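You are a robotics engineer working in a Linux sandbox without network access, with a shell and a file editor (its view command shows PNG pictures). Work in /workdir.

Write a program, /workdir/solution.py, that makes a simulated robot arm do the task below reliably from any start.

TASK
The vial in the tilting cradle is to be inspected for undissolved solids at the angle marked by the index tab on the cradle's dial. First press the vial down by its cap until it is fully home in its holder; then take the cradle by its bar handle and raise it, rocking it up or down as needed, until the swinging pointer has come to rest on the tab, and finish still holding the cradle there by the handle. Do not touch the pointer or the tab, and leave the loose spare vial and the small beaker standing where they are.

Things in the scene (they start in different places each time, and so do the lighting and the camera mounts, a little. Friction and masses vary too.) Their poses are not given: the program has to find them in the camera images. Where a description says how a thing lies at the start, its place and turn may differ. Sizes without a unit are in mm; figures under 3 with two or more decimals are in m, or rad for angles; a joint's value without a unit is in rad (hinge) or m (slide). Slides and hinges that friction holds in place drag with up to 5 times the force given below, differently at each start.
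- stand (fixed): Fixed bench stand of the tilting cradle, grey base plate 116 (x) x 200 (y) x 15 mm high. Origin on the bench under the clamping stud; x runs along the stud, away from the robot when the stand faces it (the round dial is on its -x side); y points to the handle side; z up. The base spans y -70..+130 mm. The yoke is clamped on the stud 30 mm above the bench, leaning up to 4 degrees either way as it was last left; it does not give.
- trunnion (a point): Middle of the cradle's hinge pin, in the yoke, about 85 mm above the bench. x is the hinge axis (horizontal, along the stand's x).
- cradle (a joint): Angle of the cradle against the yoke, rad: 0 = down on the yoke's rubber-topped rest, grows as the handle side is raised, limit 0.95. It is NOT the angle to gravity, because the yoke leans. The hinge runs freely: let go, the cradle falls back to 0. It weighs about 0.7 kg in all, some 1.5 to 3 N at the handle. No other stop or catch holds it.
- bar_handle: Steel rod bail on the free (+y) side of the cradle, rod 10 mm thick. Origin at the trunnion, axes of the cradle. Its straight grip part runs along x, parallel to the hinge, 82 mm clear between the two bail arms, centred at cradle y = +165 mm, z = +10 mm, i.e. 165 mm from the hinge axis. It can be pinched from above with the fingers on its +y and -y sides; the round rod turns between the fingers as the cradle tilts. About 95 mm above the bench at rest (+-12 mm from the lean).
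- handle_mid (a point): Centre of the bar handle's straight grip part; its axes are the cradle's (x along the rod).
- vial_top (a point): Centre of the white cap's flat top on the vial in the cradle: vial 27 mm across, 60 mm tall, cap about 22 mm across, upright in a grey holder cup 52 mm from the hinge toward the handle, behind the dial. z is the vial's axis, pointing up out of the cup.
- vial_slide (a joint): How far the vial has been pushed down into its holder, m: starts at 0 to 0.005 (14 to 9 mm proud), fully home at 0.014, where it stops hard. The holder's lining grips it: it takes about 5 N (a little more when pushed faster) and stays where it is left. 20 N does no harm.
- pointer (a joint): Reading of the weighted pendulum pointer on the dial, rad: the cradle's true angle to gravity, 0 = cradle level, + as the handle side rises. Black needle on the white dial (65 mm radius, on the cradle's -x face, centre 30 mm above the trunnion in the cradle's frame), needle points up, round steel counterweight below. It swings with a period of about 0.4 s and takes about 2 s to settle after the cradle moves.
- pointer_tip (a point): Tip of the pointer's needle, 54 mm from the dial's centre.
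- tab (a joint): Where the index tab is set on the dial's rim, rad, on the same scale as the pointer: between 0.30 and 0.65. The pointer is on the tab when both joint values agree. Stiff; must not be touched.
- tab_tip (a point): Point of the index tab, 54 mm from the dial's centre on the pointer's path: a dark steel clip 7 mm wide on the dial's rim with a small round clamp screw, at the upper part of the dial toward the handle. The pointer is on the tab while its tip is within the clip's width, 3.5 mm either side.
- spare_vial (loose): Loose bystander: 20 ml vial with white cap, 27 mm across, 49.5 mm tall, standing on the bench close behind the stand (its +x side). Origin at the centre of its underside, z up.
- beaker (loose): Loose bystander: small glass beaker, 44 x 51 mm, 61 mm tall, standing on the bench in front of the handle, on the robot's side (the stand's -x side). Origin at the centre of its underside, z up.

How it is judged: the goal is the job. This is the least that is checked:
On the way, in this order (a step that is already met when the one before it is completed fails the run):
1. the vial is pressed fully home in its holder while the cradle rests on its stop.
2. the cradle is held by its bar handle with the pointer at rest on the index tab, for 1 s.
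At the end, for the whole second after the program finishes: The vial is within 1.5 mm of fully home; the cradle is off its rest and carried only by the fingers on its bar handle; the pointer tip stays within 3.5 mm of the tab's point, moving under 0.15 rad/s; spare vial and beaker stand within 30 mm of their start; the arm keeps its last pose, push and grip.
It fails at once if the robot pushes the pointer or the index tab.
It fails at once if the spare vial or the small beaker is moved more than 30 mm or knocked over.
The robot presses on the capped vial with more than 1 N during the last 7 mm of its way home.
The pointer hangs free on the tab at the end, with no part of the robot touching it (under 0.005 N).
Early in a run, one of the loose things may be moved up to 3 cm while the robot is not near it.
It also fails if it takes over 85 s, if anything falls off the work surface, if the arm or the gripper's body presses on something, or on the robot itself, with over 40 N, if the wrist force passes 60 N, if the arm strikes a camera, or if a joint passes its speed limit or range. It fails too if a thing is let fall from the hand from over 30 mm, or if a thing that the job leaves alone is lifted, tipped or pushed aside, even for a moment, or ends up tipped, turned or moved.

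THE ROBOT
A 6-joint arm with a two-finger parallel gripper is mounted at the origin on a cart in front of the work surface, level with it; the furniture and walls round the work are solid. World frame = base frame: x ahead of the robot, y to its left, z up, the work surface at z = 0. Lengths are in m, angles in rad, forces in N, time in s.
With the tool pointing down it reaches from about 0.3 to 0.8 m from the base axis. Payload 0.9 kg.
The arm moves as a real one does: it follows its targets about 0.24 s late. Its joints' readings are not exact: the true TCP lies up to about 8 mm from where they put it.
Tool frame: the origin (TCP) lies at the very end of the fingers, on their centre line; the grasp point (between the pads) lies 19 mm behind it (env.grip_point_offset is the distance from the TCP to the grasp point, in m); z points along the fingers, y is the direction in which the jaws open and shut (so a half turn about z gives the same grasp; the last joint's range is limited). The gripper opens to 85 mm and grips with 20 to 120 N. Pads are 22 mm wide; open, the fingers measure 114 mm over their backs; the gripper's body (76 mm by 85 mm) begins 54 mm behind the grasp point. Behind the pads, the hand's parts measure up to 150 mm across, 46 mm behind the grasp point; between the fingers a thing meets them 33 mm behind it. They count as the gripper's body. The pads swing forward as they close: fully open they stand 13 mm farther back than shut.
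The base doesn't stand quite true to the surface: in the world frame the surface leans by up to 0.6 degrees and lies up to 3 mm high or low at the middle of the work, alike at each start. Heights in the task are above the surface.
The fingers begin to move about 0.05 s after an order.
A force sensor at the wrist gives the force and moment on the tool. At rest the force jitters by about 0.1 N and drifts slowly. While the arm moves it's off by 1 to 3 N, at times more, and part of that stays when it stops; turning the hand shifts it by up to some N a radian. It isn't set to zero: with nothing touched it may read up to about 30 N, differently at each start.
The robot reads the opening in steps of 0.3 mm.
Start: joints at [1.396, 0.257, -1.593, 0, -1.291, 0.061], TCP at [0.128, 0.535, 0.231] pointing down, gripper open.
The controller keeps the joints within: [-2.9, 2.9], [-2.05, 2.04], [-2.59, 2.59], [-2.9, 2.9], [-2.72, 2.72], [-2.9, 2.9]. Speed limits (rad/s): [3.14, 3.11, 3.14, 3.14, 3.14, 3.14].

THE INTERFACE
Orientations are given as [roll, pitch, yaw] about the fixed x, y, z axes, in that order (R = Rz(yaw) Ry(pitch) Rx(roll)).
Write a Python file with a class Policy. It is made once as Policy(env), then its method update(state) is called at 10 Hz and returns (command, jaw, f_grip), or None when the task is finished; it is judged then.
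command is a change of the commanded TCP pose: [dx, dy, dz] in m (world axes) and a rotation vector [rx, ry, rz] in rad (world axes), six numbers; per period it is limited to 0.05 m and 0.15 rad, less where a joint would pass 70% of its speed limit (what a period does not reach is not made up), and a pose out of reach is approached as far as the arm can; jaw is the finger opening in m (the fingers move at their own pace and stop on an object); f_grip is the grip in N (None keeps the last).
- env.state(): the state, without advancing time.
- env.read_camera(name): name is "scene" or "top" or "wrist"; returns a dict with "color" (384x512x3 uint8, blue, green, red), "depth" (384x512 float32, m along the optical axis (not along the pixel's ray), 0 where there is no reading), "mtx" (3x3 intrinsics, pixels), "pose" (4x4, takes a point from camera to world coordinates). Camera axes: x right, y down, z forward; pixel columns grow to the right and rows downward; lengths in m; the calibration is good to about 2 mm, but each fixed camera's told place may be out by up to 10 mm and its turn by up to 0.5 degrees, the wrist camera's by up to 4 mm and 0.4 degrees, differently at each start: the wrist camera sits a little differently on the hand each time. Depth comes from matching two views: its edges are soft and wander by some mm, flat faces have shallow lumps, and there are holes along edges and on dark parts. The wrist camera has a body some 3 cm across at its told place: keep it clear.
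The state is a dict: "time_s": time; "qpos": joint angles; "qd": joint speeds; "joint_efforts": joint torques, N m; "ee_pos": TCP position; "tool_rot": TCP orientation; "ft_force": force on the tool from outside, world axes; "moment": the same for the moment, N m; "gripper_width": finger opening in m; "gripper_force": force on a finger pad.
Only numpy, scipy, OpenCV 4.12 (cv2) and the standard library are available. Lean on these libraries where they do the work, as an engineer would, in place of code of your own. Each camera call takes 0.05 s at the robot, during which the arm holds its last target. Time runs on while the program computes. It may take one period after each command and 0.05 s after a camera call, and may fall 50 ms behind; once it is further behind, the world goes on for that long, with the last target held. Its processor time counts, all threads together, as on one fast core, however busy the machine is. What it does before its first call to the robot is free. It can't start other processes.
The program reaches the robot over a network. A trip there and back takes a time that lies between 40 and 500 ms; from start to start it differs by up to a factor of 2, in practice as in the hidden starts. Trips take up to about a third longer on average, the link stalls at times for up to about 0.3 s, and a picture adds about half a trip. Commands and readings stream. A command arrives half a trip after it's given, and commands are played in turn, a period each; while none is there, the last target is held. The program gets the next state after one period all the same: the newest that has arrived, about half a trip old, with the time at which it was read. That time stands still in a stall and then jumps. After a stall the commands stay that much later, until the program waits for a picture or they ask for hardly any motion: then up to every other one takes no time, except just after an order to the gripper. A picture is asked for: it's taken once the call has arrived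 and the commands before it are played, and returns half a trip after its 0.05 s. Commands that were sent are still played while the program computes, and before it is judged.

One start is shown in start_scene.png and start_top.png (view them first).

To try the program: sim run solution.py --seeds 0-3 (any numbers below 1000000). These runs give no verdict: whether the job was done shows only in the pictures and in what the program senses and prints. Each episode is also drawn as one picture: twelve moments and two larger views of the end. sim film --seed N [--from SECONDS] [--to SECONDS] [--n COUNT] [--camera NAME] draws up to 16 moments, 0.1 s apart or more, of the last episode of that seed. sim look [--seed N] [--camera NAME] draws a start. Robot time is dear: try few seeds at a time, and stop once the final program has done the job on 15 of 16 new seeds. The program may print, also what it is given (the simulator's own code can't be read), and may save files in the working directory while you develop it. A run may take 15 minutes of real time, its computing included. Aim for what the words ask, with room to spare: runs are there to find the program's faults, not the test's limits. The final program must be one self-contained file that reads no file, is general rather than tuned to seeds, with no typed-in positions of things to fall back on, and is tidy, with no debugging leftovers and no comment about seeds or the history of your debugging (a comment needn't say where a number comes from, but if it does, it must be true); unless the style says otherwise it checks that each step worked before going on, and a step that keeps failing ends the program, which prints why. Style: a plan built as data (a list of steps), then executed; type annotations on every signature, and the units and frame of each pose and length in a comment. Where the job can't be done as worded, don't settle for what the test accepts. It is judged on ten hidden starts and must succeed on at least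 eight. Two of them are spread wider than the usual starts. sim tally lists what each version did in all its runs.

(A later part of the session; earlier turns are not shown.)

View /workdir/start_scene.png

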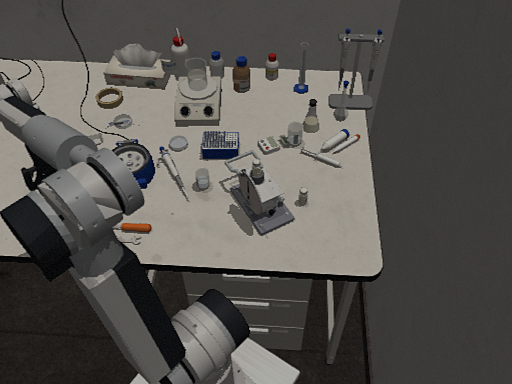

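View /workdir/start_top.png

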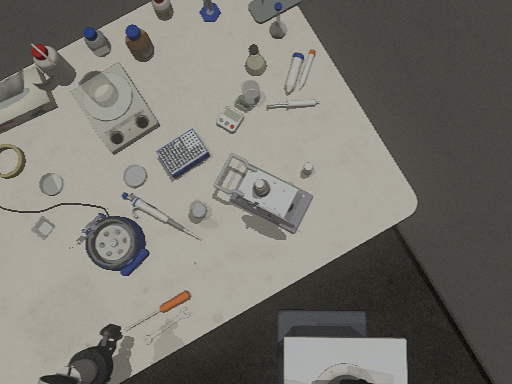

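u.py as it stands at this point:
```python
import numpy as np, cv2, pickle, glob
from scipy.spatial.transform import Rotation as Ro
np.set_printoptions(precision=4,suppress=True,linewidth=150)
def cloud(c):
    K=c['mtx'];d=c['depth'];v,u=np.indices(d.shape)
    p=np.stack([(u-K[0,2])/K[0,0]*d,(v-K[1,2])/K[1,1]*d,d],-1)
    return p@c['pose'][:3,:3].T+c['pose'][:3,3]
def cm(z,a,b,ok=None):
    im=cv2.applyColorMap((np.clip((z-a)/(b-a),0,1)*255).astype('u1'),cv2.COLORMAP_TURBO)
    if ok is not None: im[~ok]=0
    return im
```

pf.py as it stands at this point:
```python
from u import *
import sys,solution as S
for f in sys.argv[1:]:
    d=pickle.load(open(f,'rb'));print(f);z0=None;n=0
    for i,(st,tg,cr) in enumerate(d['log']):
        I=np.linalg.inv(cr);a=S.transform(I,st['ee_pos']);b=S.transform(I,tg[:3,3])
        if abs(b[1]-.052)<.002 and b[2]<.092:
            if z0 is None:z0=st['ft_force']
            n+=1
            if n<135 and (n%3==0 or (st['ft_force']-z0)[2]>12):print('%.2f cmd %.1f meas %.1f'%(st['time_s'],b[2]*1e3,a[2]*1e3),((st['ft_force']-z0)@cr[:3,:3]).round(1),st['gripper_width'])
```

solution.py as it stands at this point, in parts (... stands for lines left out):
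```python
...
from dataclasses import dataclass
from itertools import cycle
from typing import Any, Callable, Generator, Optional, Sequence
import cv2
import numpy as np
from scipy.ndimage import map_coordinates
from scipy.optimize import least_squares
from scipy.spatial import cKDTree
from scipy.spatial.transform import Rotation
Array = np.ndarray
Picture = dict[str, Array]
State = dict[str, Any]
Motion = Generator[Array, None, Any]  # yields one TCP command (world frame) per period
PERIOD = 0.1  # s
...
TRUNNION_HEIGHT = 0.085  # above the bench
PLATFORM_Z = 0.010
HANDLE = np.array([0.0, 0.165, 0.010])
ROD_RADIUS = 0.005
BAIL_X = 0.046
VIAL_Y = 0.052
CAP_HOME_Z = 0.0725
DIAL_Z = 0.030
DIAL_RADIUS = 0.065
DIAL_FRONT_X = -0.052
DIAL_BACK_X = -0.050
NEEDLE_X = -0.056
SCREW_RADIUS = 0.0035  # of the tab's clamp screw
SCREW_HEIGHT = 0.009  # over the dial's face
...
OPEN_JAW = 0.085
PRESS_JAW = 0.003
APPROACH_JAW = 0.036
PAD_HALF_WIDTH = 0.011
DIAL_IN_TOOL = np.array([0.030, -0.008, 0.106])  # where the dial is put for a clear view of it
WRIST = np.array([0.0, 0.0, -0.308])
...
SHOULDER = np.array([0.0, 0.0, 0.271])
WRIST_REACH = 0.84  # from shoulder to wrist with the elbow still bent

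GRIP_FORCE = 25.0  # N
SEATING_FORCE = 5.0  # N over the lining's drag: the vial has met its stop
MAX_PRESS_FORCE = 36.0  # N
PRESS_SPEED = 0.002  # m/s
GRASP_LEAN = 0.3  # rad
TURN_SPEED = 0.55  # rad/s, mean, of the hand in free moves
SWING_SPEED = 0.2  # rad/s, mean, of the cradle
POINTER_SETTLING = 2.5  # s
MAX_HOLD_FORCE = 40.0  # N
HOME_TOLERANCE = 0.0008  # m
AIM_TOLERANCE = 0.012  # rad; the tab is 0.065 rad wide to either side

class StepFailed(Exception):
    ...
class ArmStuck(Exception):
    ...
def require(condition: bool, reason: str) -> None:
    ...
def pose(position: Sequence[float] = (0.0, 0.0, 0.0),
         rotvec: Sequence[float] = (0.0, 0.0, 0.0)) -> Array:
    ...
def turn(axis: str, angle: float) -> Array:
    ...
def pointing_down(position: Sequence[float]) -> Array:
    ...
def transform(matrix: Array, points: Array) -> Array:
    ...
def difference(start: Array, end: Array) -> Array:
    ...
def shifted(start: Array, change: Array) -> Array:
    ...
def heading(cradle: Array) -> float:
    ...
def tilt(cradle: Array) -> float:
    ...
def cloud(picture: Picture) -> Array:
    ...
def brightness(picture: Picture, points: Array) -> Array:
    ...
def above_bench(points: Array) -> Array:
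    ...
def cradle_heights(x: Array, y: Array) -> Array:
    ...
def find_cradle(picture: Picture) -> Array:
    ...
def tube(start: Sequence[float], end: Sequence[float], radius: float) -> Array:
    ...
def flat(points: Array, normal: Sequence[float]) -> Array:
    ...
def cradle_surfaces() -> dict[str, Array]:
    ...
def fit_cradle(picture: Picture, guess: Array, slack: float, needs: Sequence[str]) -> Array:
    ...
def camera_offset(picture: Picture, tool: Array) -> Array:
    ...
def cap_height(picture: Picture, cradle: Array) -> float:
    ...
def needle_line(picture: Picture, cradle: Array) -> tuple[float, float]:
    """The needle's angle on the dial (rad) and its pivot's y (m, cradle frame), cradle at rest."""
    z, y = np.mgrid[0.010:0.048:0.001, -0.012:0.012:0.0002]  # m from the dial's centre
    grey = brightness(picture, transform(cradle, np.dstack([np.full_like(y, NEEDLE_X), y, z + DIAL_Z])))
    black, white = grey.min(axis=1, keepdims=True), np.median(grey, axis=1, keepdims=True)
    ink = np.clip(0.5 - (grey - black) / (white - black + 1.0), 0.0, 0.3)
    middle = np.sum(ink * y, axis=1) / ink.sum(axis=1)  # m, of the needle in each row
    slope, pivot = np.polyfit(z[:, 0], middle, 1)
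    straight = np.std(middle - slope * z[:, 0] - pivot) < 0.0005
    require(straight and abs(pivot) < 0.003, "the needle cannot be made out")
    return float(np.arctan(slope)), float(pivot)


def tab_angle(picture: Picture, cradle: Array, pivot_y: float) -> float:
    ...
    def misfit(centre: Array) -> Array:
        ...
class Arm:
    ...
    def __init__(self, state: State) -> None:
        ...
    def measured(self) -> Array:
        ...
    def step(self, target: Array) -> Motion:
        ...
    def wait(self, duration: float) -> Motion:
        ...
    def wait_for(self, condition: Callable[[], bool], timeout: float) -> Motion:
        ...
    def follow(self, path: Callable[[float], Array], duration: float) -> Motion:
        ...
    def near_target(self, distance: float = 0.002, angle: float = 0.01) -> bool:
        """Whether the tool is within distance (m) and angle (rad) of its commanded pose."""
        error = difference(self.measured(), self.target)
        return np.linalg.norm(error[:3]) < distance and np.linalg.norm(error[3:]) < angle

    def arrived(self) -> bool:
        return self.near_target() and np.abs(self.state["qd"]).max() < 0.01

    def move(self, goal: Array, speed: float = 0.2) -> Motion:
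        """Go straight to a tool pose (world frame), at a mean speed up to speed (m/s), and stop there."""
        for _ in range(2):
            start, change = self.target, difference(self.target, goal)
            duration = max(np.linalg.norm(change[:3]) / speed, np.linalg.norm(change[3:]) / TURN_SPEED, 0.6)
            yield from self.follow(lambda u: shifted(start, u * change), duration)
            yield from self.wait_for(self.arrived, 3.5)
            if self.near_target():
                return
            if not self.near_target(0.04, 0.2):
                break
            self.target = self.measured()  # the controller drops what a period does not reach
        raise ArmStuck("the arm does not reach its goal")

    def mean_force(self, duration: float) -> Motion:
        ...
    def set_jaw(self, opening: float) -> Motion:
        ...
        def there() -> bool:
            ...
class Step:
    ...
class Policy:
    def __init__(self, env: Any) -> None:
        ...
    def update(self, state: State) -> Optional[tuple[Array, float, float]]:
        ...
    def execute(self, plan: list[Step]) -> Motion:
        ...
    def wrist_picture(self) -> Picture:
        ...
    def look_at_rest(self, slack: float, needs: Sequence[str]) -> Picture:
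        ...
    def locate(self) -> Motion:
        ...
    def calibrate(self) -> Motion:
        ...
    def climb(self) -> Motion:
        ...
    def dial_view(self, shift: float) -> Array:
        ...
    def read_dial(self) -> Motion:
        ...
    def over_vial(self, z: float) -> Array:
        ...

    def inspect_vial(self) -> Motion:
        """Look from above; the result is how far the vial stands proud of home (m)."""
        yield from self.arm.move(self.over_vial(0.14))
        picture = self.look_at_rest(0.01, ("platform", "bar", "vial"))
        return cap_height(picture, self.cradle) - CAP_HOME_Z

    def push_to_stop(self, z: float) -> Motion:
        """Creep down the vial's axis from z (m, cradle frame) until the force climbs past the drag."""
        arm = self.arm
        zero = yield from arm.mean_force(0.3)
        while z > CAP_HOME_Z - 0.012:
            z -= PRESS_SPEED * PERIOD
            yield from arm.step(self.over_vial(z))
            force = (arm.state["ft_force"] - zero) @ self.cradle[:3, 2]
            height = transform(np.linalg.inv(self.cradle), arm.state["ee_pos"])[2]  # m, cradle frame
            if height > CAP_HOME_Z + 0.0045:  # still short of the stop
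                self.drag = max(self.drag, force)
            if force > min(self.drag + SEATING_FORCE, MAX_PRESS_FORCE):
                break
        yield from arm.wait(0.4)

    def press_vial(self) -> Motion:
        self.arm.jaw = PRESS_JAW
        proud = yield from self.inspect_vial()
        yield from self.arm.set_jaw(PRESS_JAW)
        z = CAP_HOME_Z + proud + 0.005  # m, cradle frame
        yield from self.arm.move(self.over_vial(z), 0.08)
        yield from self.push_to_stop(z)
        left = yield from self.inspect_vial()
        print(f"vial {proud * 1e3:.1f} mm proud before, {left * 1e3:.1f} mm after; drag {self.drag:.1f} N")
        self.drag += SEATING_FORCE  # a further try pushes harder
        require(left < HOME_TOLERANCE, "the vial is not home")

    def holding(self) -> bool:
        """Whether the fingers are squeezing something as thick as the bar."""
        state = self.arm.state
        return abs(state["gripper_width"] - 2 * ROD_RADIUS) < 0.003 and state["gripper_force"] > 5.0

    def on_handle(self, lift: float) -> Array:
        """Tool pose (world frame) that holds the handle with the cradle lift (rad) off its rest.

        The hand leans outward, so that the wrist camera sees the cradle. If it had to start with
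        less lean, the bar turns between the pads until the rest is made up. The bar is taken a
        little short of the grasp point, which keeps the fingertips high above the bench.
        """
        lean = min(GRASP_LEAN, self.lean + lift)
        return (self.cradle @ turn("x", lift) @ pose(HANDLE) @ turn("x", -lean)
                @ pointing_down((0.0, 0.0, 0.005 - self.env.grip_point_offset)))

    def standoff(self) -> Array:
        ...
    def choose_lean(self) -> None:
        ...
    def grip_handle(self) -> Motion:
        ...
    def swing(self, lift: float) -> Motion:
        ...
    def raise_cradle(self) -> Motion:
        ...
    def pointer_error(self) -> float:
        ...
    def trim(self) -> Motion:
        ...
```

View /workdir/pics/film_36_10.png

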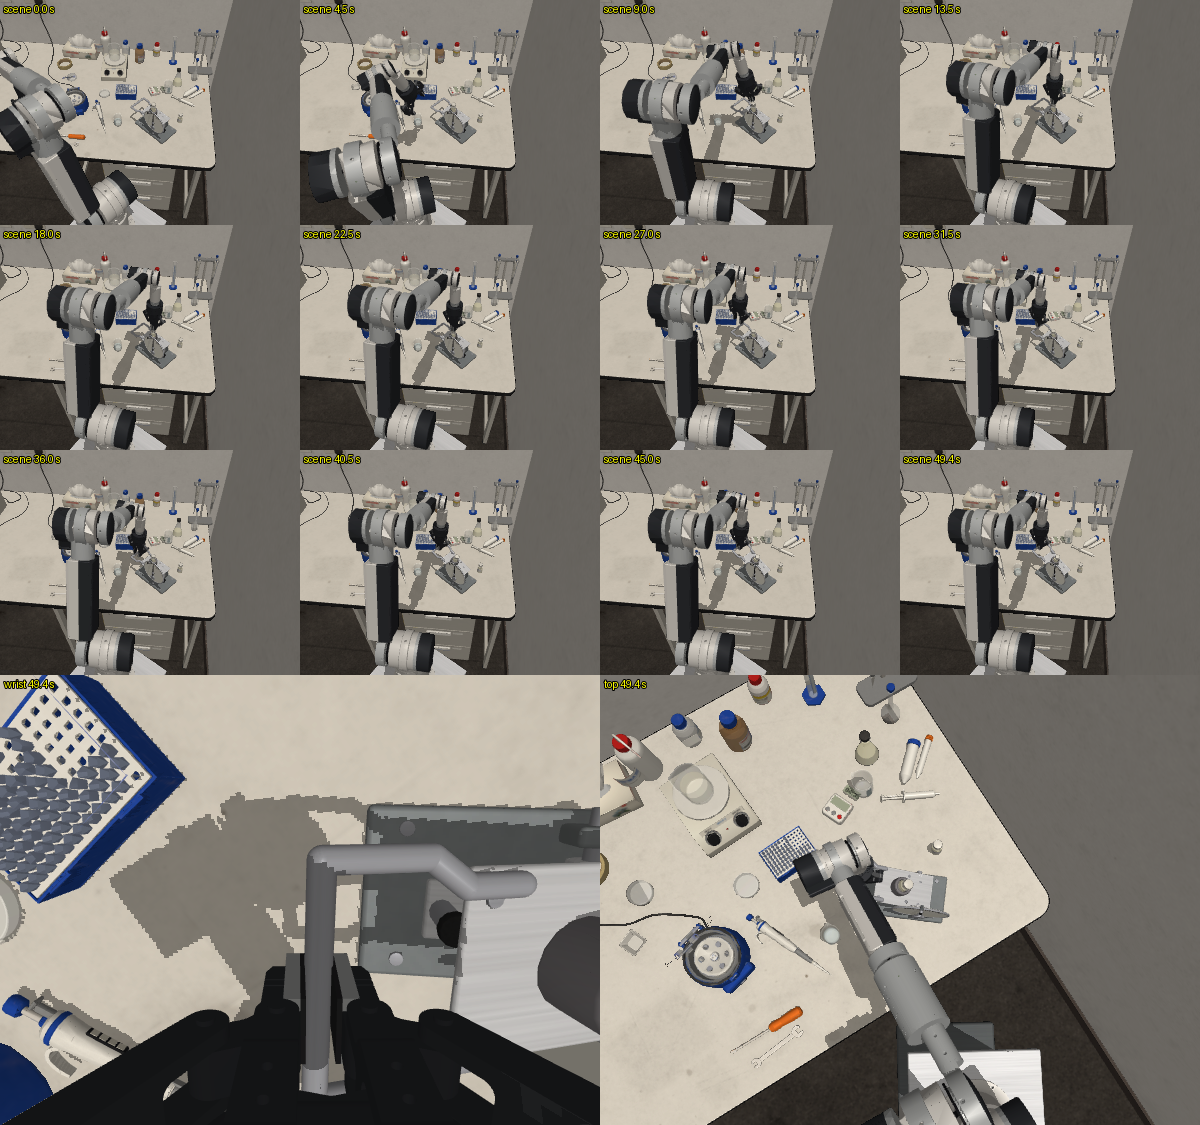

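```bash
cd /workdir; python3 - <<'E'
from u import *
import solution as S
for f in sorted(glob.glob('d/r_*')):
    d=pickle.load(open(f,'rb'))
    if not d['lift']: continue
    T=[]
    for n,c,tg,cr,i in d['pics'][3:]:
        c=dict(c);c['pose']=S.pose(-tg[:3,:3]@d['cam'])@c['pose']
        up=d['log'][i-1][0]['gripper_force']>5
        T.append((S.tilt(S.fit_cradle(c,cr@S.turn('x',d['lift']*up),.01,['platform'])),up))
    I=np.linalg.inv(d['cradle']);g=[l[0] for l in d['log'] if l[0]['gripper_force']>5]
    ang=lambda st:(lambda p:np.arctan2(p[2],p[1]))(S.transform(I,st['ee_pos']-Ro.from_euler('xyz',st['tool_rot']).apply([0,0,.0137])))
    rest=[t for t,u in T if not u][-3:]
    print(f,np.round(rest,4),'camera %.3f arm %.3f'%(T[-1][0]-rest[-1],ang(g[-1])-ang(g[0])),'last 1s move mm %.2f'%(1e3*np.ptp([s['ee_pos'] for s in g[-10:]],axis=0).max()))
E
sed -i 's/^TURN_SPEED = 0.55/TURN_SPEED = 0.4/; s/speed: float = 0.2)/speed: float = 0.15)/' solution.py; cat solution.py | sed -n '1,75p'; awk 'length>110' solution.py
```

```text
d/r_221643_1593.pkl [0.077  0.0767 0.0731] camera 0.451 arm -0.546 last 1s move mm 0.01
d/r_221648_1597.pkl [0.0485 0.0478 0.0462] camera 0.376 arm -0.638 last 1s move mm 0.02
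d/r_221649_1594.pkl [-0.0316 -0.0312 -0.0328] camera 0.616 arm -0.342 last 1s move mm 0.01
d/r_221659_1626.pkl [0.0074 0.0073 0.0044] camera 0.345 arm -0.668 last 1s move mm 0.01
d/r_221697_1642.pkl [-0.0208 -0.0209 -0.0221] camera 0.396 arm -0.608 last 1s move mm 0.01
d/r_221698_1634.pkl [-0.058  -0.0584 -0.0597] camera 0.653 arm -0.382 last 1s move mm 0.01
d/r_221703_1645.pkl [-0.0619 -0.0615 -0.064 ] camera 0.671 arm -0.338 last 1s move mm 0.02
"""Press the vial home in the tilting cradle, then hold the cradle with its pointer on the tab.

Lengths are in m, angles in rad, forces in N, times in s. A pose is a 4x4 matrix. Frames:
  world   the robot's base frame, z up
  tool    origin at the TCP, z along the fingers, y along the jaws' travel
  cradle  origin at the trunnion, x along the hinge (dial at -x), y to the handle, z along the vial
"""
from dataclasses import dataclass
from itertools import cycle
from typing import Any, Callable, Generator, Optional, Sequence

import cv2
import numpy as np
from scipy.ndimage import map_coordinates
from scipy.optimize import least_squares
from scipy.spatial import cKDTree
from scipy.spatial.transform import Rotation

Array = np.ndarray
Picture = dict[str, Array]
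State = dict[str, Any]
Motion = Generator[Array, None, Any]  # yields one TCP command (world frame) per period

PERIOD = 0.1  # s

# The cradle: m, cradle frame.
TRUNNION_HEIGHT = 0.085  # above the bench
PLATFORM_Z = 0.010
HANDLE = np.array([0.0, 0.165, 0.010])
ROD_RADIUS = 0.005
BAIL_X = 0.046
VIAL_Y = 0.052
CAP_HOME_Z = 0.0725
DIAL_Z = 0.030
DIAL_RADIUS = 0.065
DIAL_FRONT_X = -0.052
DIAL_BACK_X = -0.050
NEEDLE_X = -0.056
SCREW_RADIUS = 0.0035  # of the tab's clamp screw
SCREW_HEIGHT = 0.009  # over the dial's face

# The hand: m, tool frame.
OPEN_JAW = 0.085
PRESS_JAW = 0.003
APPROACH_JAW = 0.036
PAD_HALF_WIDTH = 0.011
DIAL_IN_TOOL = np.array([0.030, -0.008, 0.106])  # where the dial is put for a clear view of it
WRIST = np.array([0.0, 0.0, -0.308])

# The arm: m, world frame.
SHOULDER = np.array([0.0, 0.0, 0.271])
WRIST_REACH = 0.84  # from shoulder to wrist with the elbow still bent

GRIP_FORCE = 25.0  # N
SEATING_FORCE = 5.0  # N over the lining's drag: the vial has met its stop
MAX_PRESS_FORCE = 36.0  # N
PRESS_SPEED = 0.002  # m/s
GRASP_LEAN = 0.3  # rad
TURN_SPEED = 0.4  # rad/s, mean, of the hand in free moves
SWING_SPEED = 0.2  # rad/s, mean, of the cradle
POINTER_SETTLING = 2.5  # s
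MAX_HOLD_FORCE = 40.0  # N
HOME_TOLERANCE = 0.0008  # m
AIM_TOLERANCE = 0.012  # rad; the tab is 0.065 rad wide to either side


class StepFailed(Exception):
    """A step's own check did not pass."""


class ArmStuck(Exception):
    """The arm ended far from its goal, so it is not safe to try again."""


def require(condition: bool, reason: str) -> None:
        held = fit_cradle(self.wrist_picture(), self.cradle @ turn("x", self.lift), 0.01, ("platform", "bail"))
```

```bash
cd /workdir; python3 - <<'E'
s=open('solution.py').read()
s=s.replace('''        held = fit_cradle(self.wrist_picture(), self.cradle @ turn("x", self.lift), 0.01, ("platform", "bail"))
''','''        expected = self.cradle @ turn("x", self.lift)  # cradle pose, world frame
        held = fit_cradle(self.wrist_picture(), expected, 0.01, ("platform", "bail"))
''').replace("the tab is 0.065 rad wide to either side","the tab reaches 0.065 rad to either side")
open('solution.py','w').write(s)
from u import *
import solution as S
for f in sorted(glob.glob('d/r_*')):
    d=pickle.load(open(f,'rb'))
    if not d['lift']: continue
    I=np.linalg.inv(d['cradle']);g=[l[0] for l in d['log'] if l[0]['gripper_force']>5 and .007<l[0]['gripper_width']<.013]
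    ang=lambda st:(lambda p:np.arctan2(p[2],p[1]))(S.transform(I,st['ee_pos']-Ro.from_euler('xyz',st['tool_rot']).apply([0,0,.0137])))
    print(f,'arm %.3f'%(ang(g[-1])-ang(g[0])))
E
sim run solution.py --seeds 100-107; sim run solution.py --seeds 108-115
```

```text
d/r_221643_1593.pkl arm 0.449
d/r_221648_1597.pkl arm 0.374
d/r_221649_1594.pkl arm 0.613
d/r_221659_1626.pkl arm 0.340
d/r_221697_1642.pkl arm 0.397
d/r_221698_1634.pkl arm 0.645
d/r_221703_1645.pkl arm 0.668
seed 100: ran (46.76 s, 0.43 s of it while the program computed)
  peaks (forces smoothed over 0.04 s; joint_speed as a share of its limit): {'wrist_N': 25.26, 'joint_speed': 0.22}
  printed:
    pointer at 0.069 rad, tab at 0.509 rad
    vial 9.8 mm proud before, -0.2 mm after; drag 12.1 N
    by the cradle's tilt the pointer is -0.013 rad from the tab
    by the cradle's tilt the pointer is -0.000 rad from the tab
    Done: the vial is home and the cradle is held at the tab's angle.
seed 101: ran (48.81 s, 0.53 s of it while the program computed)
  peaks (forces smoothed over 0.04 s; joint_speed as a share of its limit): {'wrist_N': 22.49, 'joint_speed': 0.2}
  printed:
    pointer at -0.030 rad, tab at 0.620 rad
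    vial 9.7 mm proud before, 0.0 mm after; drag 11.9 N
    by the cradle's tilt the pointer is -0.016 rad from the tab
    by the cradle's tilt the pointer is -0.000 rad from the tab
    Done: the vial is home and the cradle is held at the tab's angle.
seed 102: ran (39.92 s, 0.42 s of it while the program computed)
  peaks (forces smoothed over 0.04 s; joint_speed as a share of its limit): {'wrist_N': 22.41, 'joint_speed': 0.21}
  printed:
    pointer at 0.025 rad, tab at 0.463 rad
    vial 9.7 mm proud before, 0.0 mm after; drag 12.0 N
    by the cradle's tilt the pointer is -0.009 rad from the tab
    Done: the vial is home and the cradle is held at the tab's angle.
seed 103: ran (47.43 s, 0.44 s of it while the program computed)
  peaks (forces smoothed over 0.04 s; joint_speed as a share of its limit): {'wrist_N': 24.68, 'joint_speed': 0.15}
  printed:
    pointer at 0.050 rad, tab at 0.343 rad
    vial 12.8 mm proud before, 0.1 mm after; drag 11.7 N
    by the cradle's tilt the pointer is -0.017 rad from the tab
    by the cradle's tilt the pointer is +0.000 rad from the tab
    Done: the vial is home and the cradle is held at the tab's angle.
seed 104: ran (47.7 s, 0.36 s of it while the program computed)
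  peaks (forces smoothed over 0.04 s; joint_speed as a share of its limit): {'wrist_N': 21.86, 'joint_speed': 0.2}
  printed:
    pointer at -0.023 rad, tab at 0.569 rad
    vial 10.2 mm proud before, -0.2 mm after; drag 12.0 N
    by the cradle's tilt the pointer is -0.013 rad from the tab
    by the cradle's tilt the pointer is +0.000 rad from the tab
    Done: the vial is home and the cradle is held at the tab's angle.
seed 105: ran (45.75 s, 0.31 s of it while the program computed)
  peaks (forces smoothed over 0.04 s; joint_speed as a share of its limit): {'wrist_N': 23.6, 'joint_speed': 0.16}
  printed:
    pointer at -0.015 rad, tab at 0.382 rad
    vial 9.7 mm proud before, -0.0 mm after; drag 12.1 N
    by the cradle's tilt the pointer is -0.014 rad from the tab
    by the cradle's tilt the pointer is -0.000 rad from the tab
    Done: the vial is home and the cradle is held at the tab's angle.
seed 106: ran (42.88 s, 0.42 s of it while the program computed)
  peaks (forces smoothed over 0.04 s; joint_speed as a share of its limit): {'wrist_N': 24.2, 'joint_speed': 0.17}
  printed:
    pointer at 0.062 rad, tab at 0.349 rad
    vial 12.4 mm proud before, 0.0 mm after; drag 12.1 N
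    by the cradle's tilt the pointer is -0.001 rad from the tab
    Done: the vial is home and the cradle is held at the tab's angle.
seed 107: ran (44.76 s, 0.39 s of it while the program computed)
  peaks (forces smoothed over 0.04 s; joint_speed as a share of its limit): {'wrist_N': 26.67, 'joint_speed': 0.18}
  printed:
    pointer at -0.001 rad, tab at 0.329 rad
    vial 11.9 mm proud before, -0.1 mm after; drag 12.0 N
    by the cradle's tilt the pointer is +0.004 rad from the tab
    Done: the vial is home and the cradle is held at the tab's angle.
seed 100 drawn, picture: /workdir/pics/film_44_100.png
seed 101 drawn, picture: /workdir/pics/film_44_101.png
seed 102 drawn, picture: /workdir/pics/film_44_102.png
seed 103 drawn, picture: /workdir/pics/film_44_103.png
seed 104 drawn, picture: /workdir/pics/film_44_104.png
seed 105 drawn, picture: /workdir/pics/film_44_105.png
seed 106 drawn, picture: /workdir/pics/film_44_106.png
seed 107 drawn, picture: /workdir/pics/film_44_107.png
8 run
seed 108: ran (48.22 s, 0.42 s of it while the program computed)
  peaks (forces smoothed over 0.04 s; joint_speed as a share of its limit): {'wrist_N': 24.78, 'joint_speed': 0.21}
  printed:
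    pointer at -0.033 rad, tab at 0.327 rad
    vial 11.9 mm proud before, 0.0 mm after; drag 11.9 N
    by the cradle's tilt the pointer is -0.013 rad from the tab
    by the cradle's tilt the pointer is +0.001 rad from the tab
    Done: the vial is home and the cradle is held at the tab's angle.
seed 109: ran (47.03 s, 0.38 s of it while the program computed)
  peaks (forces smoothed over 0.04 s; joint_speed as a share of its limit): {'wrist_N': 23.92, 'joint_speed': 0.21}
  printed:
    pointer at 0.014 rad, tab at 0.365 rad
    vial 13.6 mm proud before, 0.2 mm after; drag 11.8 N
    by the cradle's tilt the pointer is -0.015 rad from the tab
    by the cradle's tilt the pointer is +0.000 rad from the tab
    Done: the vial is home and the cradle is held at the tab's angle.
seed 110: ran (48.29 s, 0.39 s of it while the program computed)
  peaks (forces smoothed over 0.04 s; joint_speed as a share of its limit): {'wrist_N': 26.94, 'joint_speed': 0.24}
  printed:
    pointer at -0.036 rad, tab at 0.610 rad
    vial 13.6 mm proud before, -0.1 mm after; drag 12.2 N
    by the cradle's tilt the pointer is -0.011 rad from the tab
    Done: the vial is home and the cradle is held at the tab's angle.
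seed 111: ran (44.98 s, 0.47 s of it while the program computed)
  peaks (forces smoothed over 0.04 s; joint_speed as a share of its limit): {'wrist_N': 22.15, 'joint_speed': 0.19}
  printed:
    read the dial, try 1 of 3: the needle does not hang plumb
    read the dial, try 2 of 3: the needle cannot be made out
    pointer at 0.029 rad, tab at 0.344 rad
    vial 9.9 mm proud before, -0.1 mm after; drag 10.6 N
    by the cradle's tilt the pointer is -0.012 rad from the tab
    Done: the vial is home and the cradle is held at the tab's angle.
seed 112: ran (44.13 s, 0.38 s of it while the program computed)
  peaks (forces smoothed over 0.04 s; joint_speed as a share of its limit): {'wrist_N': 18.2, 'joint_speed': 0.25}
  printed:
    pointer at -0.067 rad, tab at 0.474 rad
    vial 9.8 mm proud before, -0.2 mm after; drag 7.7 N
    by the cradle's tilt the pointer is +0.003 rad from the tab
    Done: the vial is home and the cradle is held at the tab's angle.
seed 113: ran (47.05 s, 0.31 s of it while the program computed)
  peaks (forces smoothed over 0.04 s; joint_speed as a share of its limit): {'wrist_N': 22.92, 'joint_speed': 0.3}
  printed:
    pointer at -0.004 rad, tab at 0.649 rad
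    vial 11.6 mm proud before, 0.1 mm after; drag 11.8 N
    by the cradle's tilt the pointer is -0.016 rad from the tab
    by the cradle's tilt the pointer is -0.000 rad from the tab
    Done: the vial is home and the cradle is held at the tab's angle.
seed 114: ran (42.52 s, 0.36 s of it while the program computed)
  peaks (forces smoothed over 0.04 s; joint_speed as a share of its limit): {'wrist_N': 22.08, 'joint_speed': 0.17}
  printed:
    pointer at 0.013 rad, tab at 0.530 rad
    vial 12.0 mm proud before, 0.1 mm after; drag 12.1 N
    by the cradle's tilt the pointer is -0.006 rad from the tab
    Done: the vial is home and the cradle is held at the tab's angle.
seed 115: ran (42.78 s, 0.33 s of it while the program computed)
  peaks (forces smoothed over 0.04 s; joint_speed as a share of its limit): {'wrist_N': 35.14, 'joint_speed': 0.24}
  printed:
    pointer at -0.073 rad, tab at 0.348 rad
    vial 10.9 mm proud before, -0.1 mm after; drag 22.6 N
    by the cradle's tilt the pointer is +0.006 rad from the tab
    Done: the vial is home and the cradle is held at the tab's angle.
seed 108 drawn, picture: /workdir/pics/film_52_108.png
seed 109 drawn, picture: /workdir/pics/film_52_109.png
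seed 110 drawn, picture: /workdir/pics/film_52_110.png
seed 111 drawn, picture: /workdir/pics/film_52_111.png
seed 112 drawn, picture: /workdir/pics/film_52_112.png
seed 113 drawn, picture: /workdir/pics/film_52_113.png
seed 114 drawn, picture: /workdir/pics/film_52_114.png
seed 115 drawn, picture: /workdir/pics/film_52_115.png
8 run
```

```bash
cd /workdir; mv d/r_* d/old; cat solution.py wrap.py > dev.py; sim run dev.py --seeds 111,115 || true; ls d/r_*
```

```text
seed 111: ran (46.4 s, 0.35 s of it while the program computed)
  peaks (forces smoothed over 0.04 s; joint_speed as a share of its limit): {'wrist_N': 20.78, 'joint_speed': 0.19}
  printed:
    read the dial, try 1 of 3: the needle does not hang plumb
    read the dial, try 2 of 3: the needle does not hang plumb
    pointer at 0.026 rad, tab at 0.344 rad
    vial 9.9 mm proud before, -0.2 mm after; drag 10.5 N
    by the cradle's tilt the pointer is +0.002 rad from the tab
    Done: the vial is home and the cradle is held at the tab's angle.
    /workdir/d/r_222474_2289.pkl yaw -3 [0.566 0.117] cam [-0.8  1.9  0. ]
seed 115: ran (44.03 s, 0.27 s of it while the program computed)
  peaks (forces smoothed over 0.04 s; joint_speed as a share of its limit): {'wrist_N': 34.14, 'joint_speed': 0.24}
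  printed:
    pointer at -0.073 rad, tab at 0.346 rad
    vial 10.8 mm proud before, -0.1 mm after; drag 22.1 N
    by the cradle's tilt the pointer is +0.006 rad from the tab
    Done: the vial is home and the cradle is held at the tab's angle.
    /workdir/d/r_222471_2288.pkl yaw 1 [0.551 0.003] cam [1.9 1.1 0. ]
seed 111 drawn, picture: /workdir/pics/film_54_111.png
seed 115 drawn, picture: /workdir/pics/film_54_115.png
2 run
d/r_222471_2288.pkl
d/r_222474_2289.pkl
```

```bash
cd /workdir; python3 pf.py d/r_222471_2288.pkl | awk 'NR%3==0'; python3 - <<'E'
from u import *
import solution as S
d=pickle.load(open('d/r_222474_2289.pkl','rb'));r=[]
for n,c,tg,cr,_ in d['pics'][2:5]:
    c=dict(c);c['pose']=S.pose(-tg[:3,:3]@d['cam'])@c['pose'];T=S.fit_cradle(c,cr,.02,[]);print(S.tilt(T))
    z,y=np.mgrid[.1:.004:-.00025,-.03:.05:.00025];g=S.brightness(c,S.transform(T,np.stack([0*y-.056,y,z],-1)));print(g[130,80:170:3].round())
    r.append(np.hstack([c['color'],cv2.cvtColor(np.clip(g[:384]*2.5,0,255).astype('u1'),cv2.COLOR_GRAY2BGR)]))
cv2.imwrite('z.png',np.vstack(r))
E
```

View /workdir/z.png

```text
16.13 cmd 88.3 meas 96.0 [-1.  -0.6 -1.1] 0.0031199999999999995
17.03 cmd 87.9 meas 88.8 [-0.3 -0.4 -0.9] 0.0031199999999999995
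17.94 cmd 86.1 meas 88.1 [-1.4 -0.9  2.2] 0.0031199999999999995
18.83 cmd 84.3 meas 87.8 [-4.3 -0.2 10.5] 0.0031199999999999995
19.75 cmd 82.5 meas 85.8 [-3.8 -0.5 10.6] 0.0031199999999999995
20.61 cmd 80.7 meas 84.0 [-4.1 -0.2 10.8] 0.0031199999999999995
21.55 cmd 78.9 meas 82.1 [-3.9 -0.4 10.9] 0.0031199999999999995
22.43 cmd 77.1 meas 80.3 [-4.1 -0.8 10.7] 0.0031199999999999995
23.34 cmd 75.3 meas 78.5 [-4.2 -0.9 10.8] 0.0031199999999999995
24.15 cmd 73.7 meas 77.1 [-4.7 -0.3 12.5] 0.0031199999999999995
24.41 cmd 73.1 meas 77.1 [-5.3 -0.6 14.6] 0.0031199999999999995
24.76 cmd 72.5 meas 77.0 [-6.9 -0.7 18.7] 0.0031199999999999995
25.05 cmd 71.9 meas 77.0 [-7.9 -0.3 22.6] 0.0031199999999999995
25.34 cmd 71.3 meas 77.0 [-8.9 -0.5 25.5] 0.0031199999999999995
25.65 cmd 71.1 meas 76.9 [-10.4  -0.2  28.5] 0.0031199999999999995
25.94 cmd 76.2 meas 76.9 [-11.2  -0.2  30.8] 0.0031199999999999995
0.03679661180098609
[ 94. 128. 178. 176. 177. 175. 175. 176. 177. 176. 178. 147.  61.  33.  38.  38.  38.  76.  97. 131. 176. 177. 176. 176. 176. 176. 177. 175. 178.
 177.]
0.03807551684697187
[178. 175. 173. 173. 176. 176. 177. 174. 176. 176. 180. 166.  92.  37.  42.  40.  46.  79. 101. 152. 180. 176. 175. 176. 175. 175. 176. 178. 177.
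 176.]
0.034664378889254235
[175. 175. 175. 174. 175. 176. 176. 176. 175. 178. 180. 106.  38.  36.  37.  36.  46.  83.  96.  96. 118. 171. 178. 177. 177. 176. 177. 176. 175.
 177.]
```

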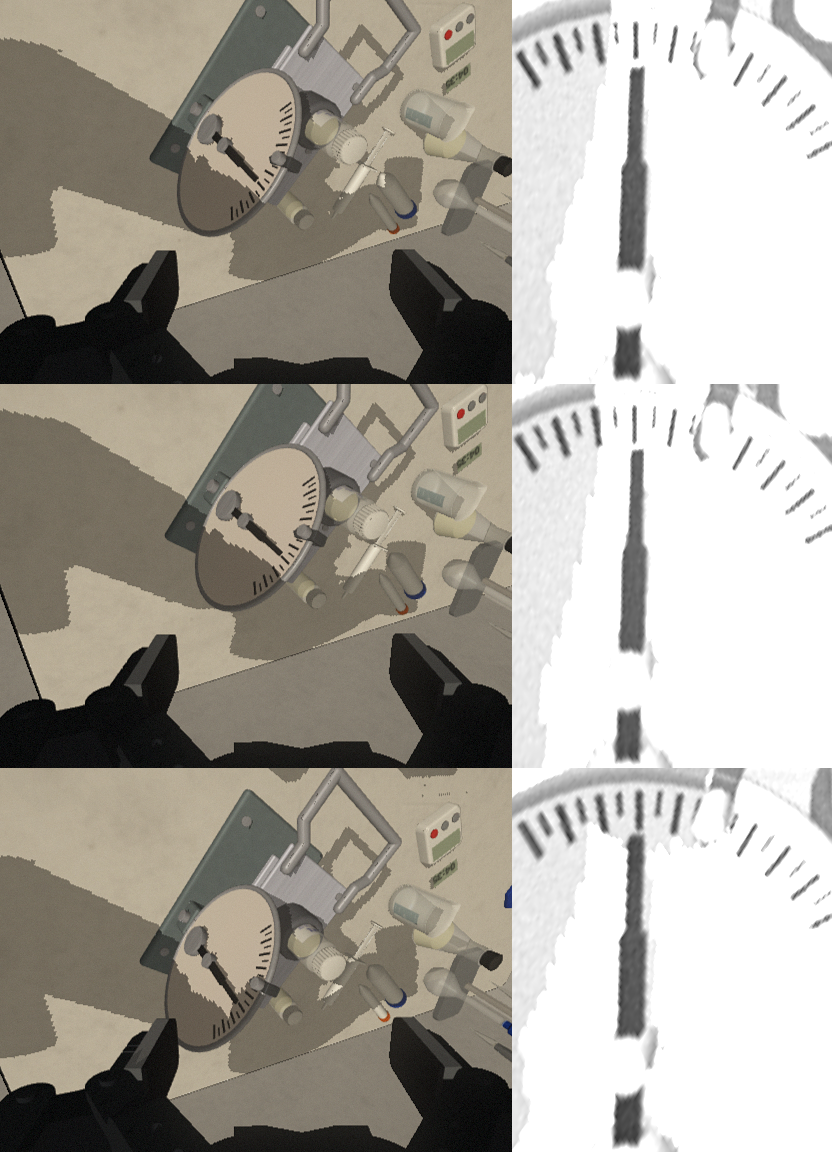

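```bash
cd /workdir; cp solution.py prev.py; python3 - <<'E'
s=open('solution.py').read()
def rep(a,b):
    global s
    assert s.count(a)==1,a
    s=s.replace(a,b)
a=s.index('    black, white =');b=s.index('    middle = np.sum')
s=s[:a]+'''    # Ink is what is dark even against the dimmest part of the face, which may lie in shadow.
    black, face = np.percentile(grey, [3, 36], axis=1, keepdims=True)
    ink = np.clip(0.35 - (grey - black) / (face - black + 1.0), 0.0, 0.2)
'''+s[b:]
a=s.index('    def push_to_stop');b=s.index('    def holding')
s=s[:a]+'''    def push_to_stop(self, z: float) -> Motion:
        """Creep down the vial's axis from z (m, cradle frame) until the force climbs past the drag.

        The result is the height (m, cradle frame) at which the tool came to a stand.
        """
        arm = self.arm
        zero = yield from arm.mean_force(0.3)
        history: list[tuple[float, float]] = []  # height (m, cradle frame), force (N)
        while z > CAP_HOME_Z - 0.013:
            z -= PRESS_SPEED * PERIOD
            yield from arm.step(self.over_vial(z))
            force = (arm.state["ft_force"] - zero) @ self.cradle[:3, 2]
            height = transform(np.linalg.inv(self.cradle), arm.state["ee_pos"])[2]
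            history.append((height, force))
            # A force that was followed by further travel was drag and not the stop.
            self.drag = max([self.drag] + [f for h, f in history if h > height + 0.001])
            has_slid = self.drag > 2.5 and height < CAP_HOME_Z + 0.007
            if force > MAX_PRESS_FORCE or (has_slid and force > self.drag + SEATING_FORCE):
                break
        yield from arm.wait(0.2)
        return height

    def press_vial(self) -> Motion:
        self.arm.jaw = PRESS_JAW
        proud = yield from self.inspect_vial()
        yield from self.arm.set_jaw(PRESS_JAW)
        z = CAP_HOME_Z + proud + 0.007  # m, cradle frame
        yield from self.arm.move(self.over_vial(z), 0.08)
        stop = yield from self.push_to_stop(z)
        left = yield from self.inspect_vial()
        print(f"vial {proud * 1e3:.1f} mm proud before, {left * 1e3:.1f} mm after; drag {self.drag:.1f} N")
        self.drag += SEATING_FORCE  # a further try pushes harder
        require(left < HOME_TOLERANCE, "the vial is not home")
        # Where the stop was felt, against where it was seen, gives the camera's error along the fingers.
        self.camera_error[2] = np.clip(stop - CAP_HOME_Z, -0.006, 0.006)
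        self.cradle = self.cradle @ pose((0.0, 0.0, self.camera_error[2]))

'''+s[b:]
rep('SEATING_FORCE = 5.0','SEATING_FORCE = 4.0')
rep('MAX_PRESS_FORCE = 36.0','MAX_PRESS_FORCE = 34.0')
open('solution.py','w').write(s)
from u import *
import solution as S, prev as P
for f in sorted(glob.glob('d/r_*')+glob.glob('d/old/r_*')):
    d=pickle.load(open(f,'rb'))
    for n,c,tg,cr,_ in d['pics'][2:5]:
        if tg[2,2]<-.9: continue
        c=dict(c);c['pose']=S.pose(-tg[:3,:3]@d['cam'])@c['pose'];T=S.fit_cradle(c,cr,.02,[]);o=[]
        for M in (P,S):
            try:p,y=M.needle_line(c,T);o.append('%.3f %.1f'%(p-S.tilt(T),y*1e3))
            except M.StepFailed as e:o.append('FAIL')
        # artificial shadows over the face
        rng=np.random.default_rng(0);e=[];nf=0
        for k in range(20):
            v,u=np.indices((384,512));a=rng.uniform(0,6.3);m=((u-rng.uniform(210,280))*np.cos(a)+(v-rng.uniform(130,190))*np.sin(a))>0
            c2=dict(c);c2['color']=(c['color']*np.where(m,.5,1)[...,None]).astype('u1')
            try:e.append(S.needle_line(c2,T)[0]-p)
            except S.StepFailed:nf+=1
        print(f[-8:],o,'shadow: fails',nf,'max err %.3f'%abs(np.array(e)).max())
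E
```

```text
1390.pkl ['0.004 -0.5', '0.005 -0.5'] shadow: fails 0 max err 0.002
1389.pkl ['0.007 -0.3', '0.007 -0.3'] shadow: fails 0 max err 0.005
1466.pkl ['0.002 -0.7', '0.002 -0.7'] shadow: fails 0 max err 0.003
1464.pkl ['0.004 -0.7', '0.004 -0.8'] shadow: fails 0 max err 0.001
1596.pkl ['-0.014 -0.9', '-0.014 -0.9'] shadow: fails 2 max err 0.040
1596.pkl ['-0.014 -1.1', '-0.014 -1.1'] shadow: fails 1 max err 0.013
1596.pkl ['-0.013 -0.7', '-0.013 -0.7'] shadow: fails 2 max err 0.022
1593.pkl ['0.001 -0.5', '0.000 -0.5'] shadow: fails 0 max err 0.006
1593.pkl ['0.000 -0.8', '0.000 -0.9'] shadow: fails 0 max err 0.001
1597.pkl ['0.002 -0.4', '0.002 -0.4'] shadow: fails 0 max err 0.005
1594.pkl ['0.010 -0.4', '0.010 -0.4'] shadow: fails 0 max err 0.006
1626.pkl ['0.002 -0.4', '0.003 -0.4'] shadow: fails 0 max err 0.004
1642.pkl ['0.004 -0.3', '0.004 -0.3'] shadow: fails 0 max err 0.004
1634.pkl ['0.003 -0.1', '0.003 -0.1'] shadow: fails 0 max err 0.003
1645.pkl ['-0.008 -0.8', '-0.008 -0.8'] shadow: fails 0 max err 0.020
2288.pkl ['-0.012 -0.9', '-0.012 -0.9'] shadow: fails 0 max err 0.003
2289.pkl ['-0.071 1.0', '-0.009 -0.3'] shadow: fails 3 max err 0.006
2289.pkl ['-0.053 0.7', '-0.008 -0.2'] shadow: fails 3 max err 0.015
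2289.pkl ['-0.008 -0.3', '-0.003 -0.7'] shadow: fails 0 max err 0.002
```

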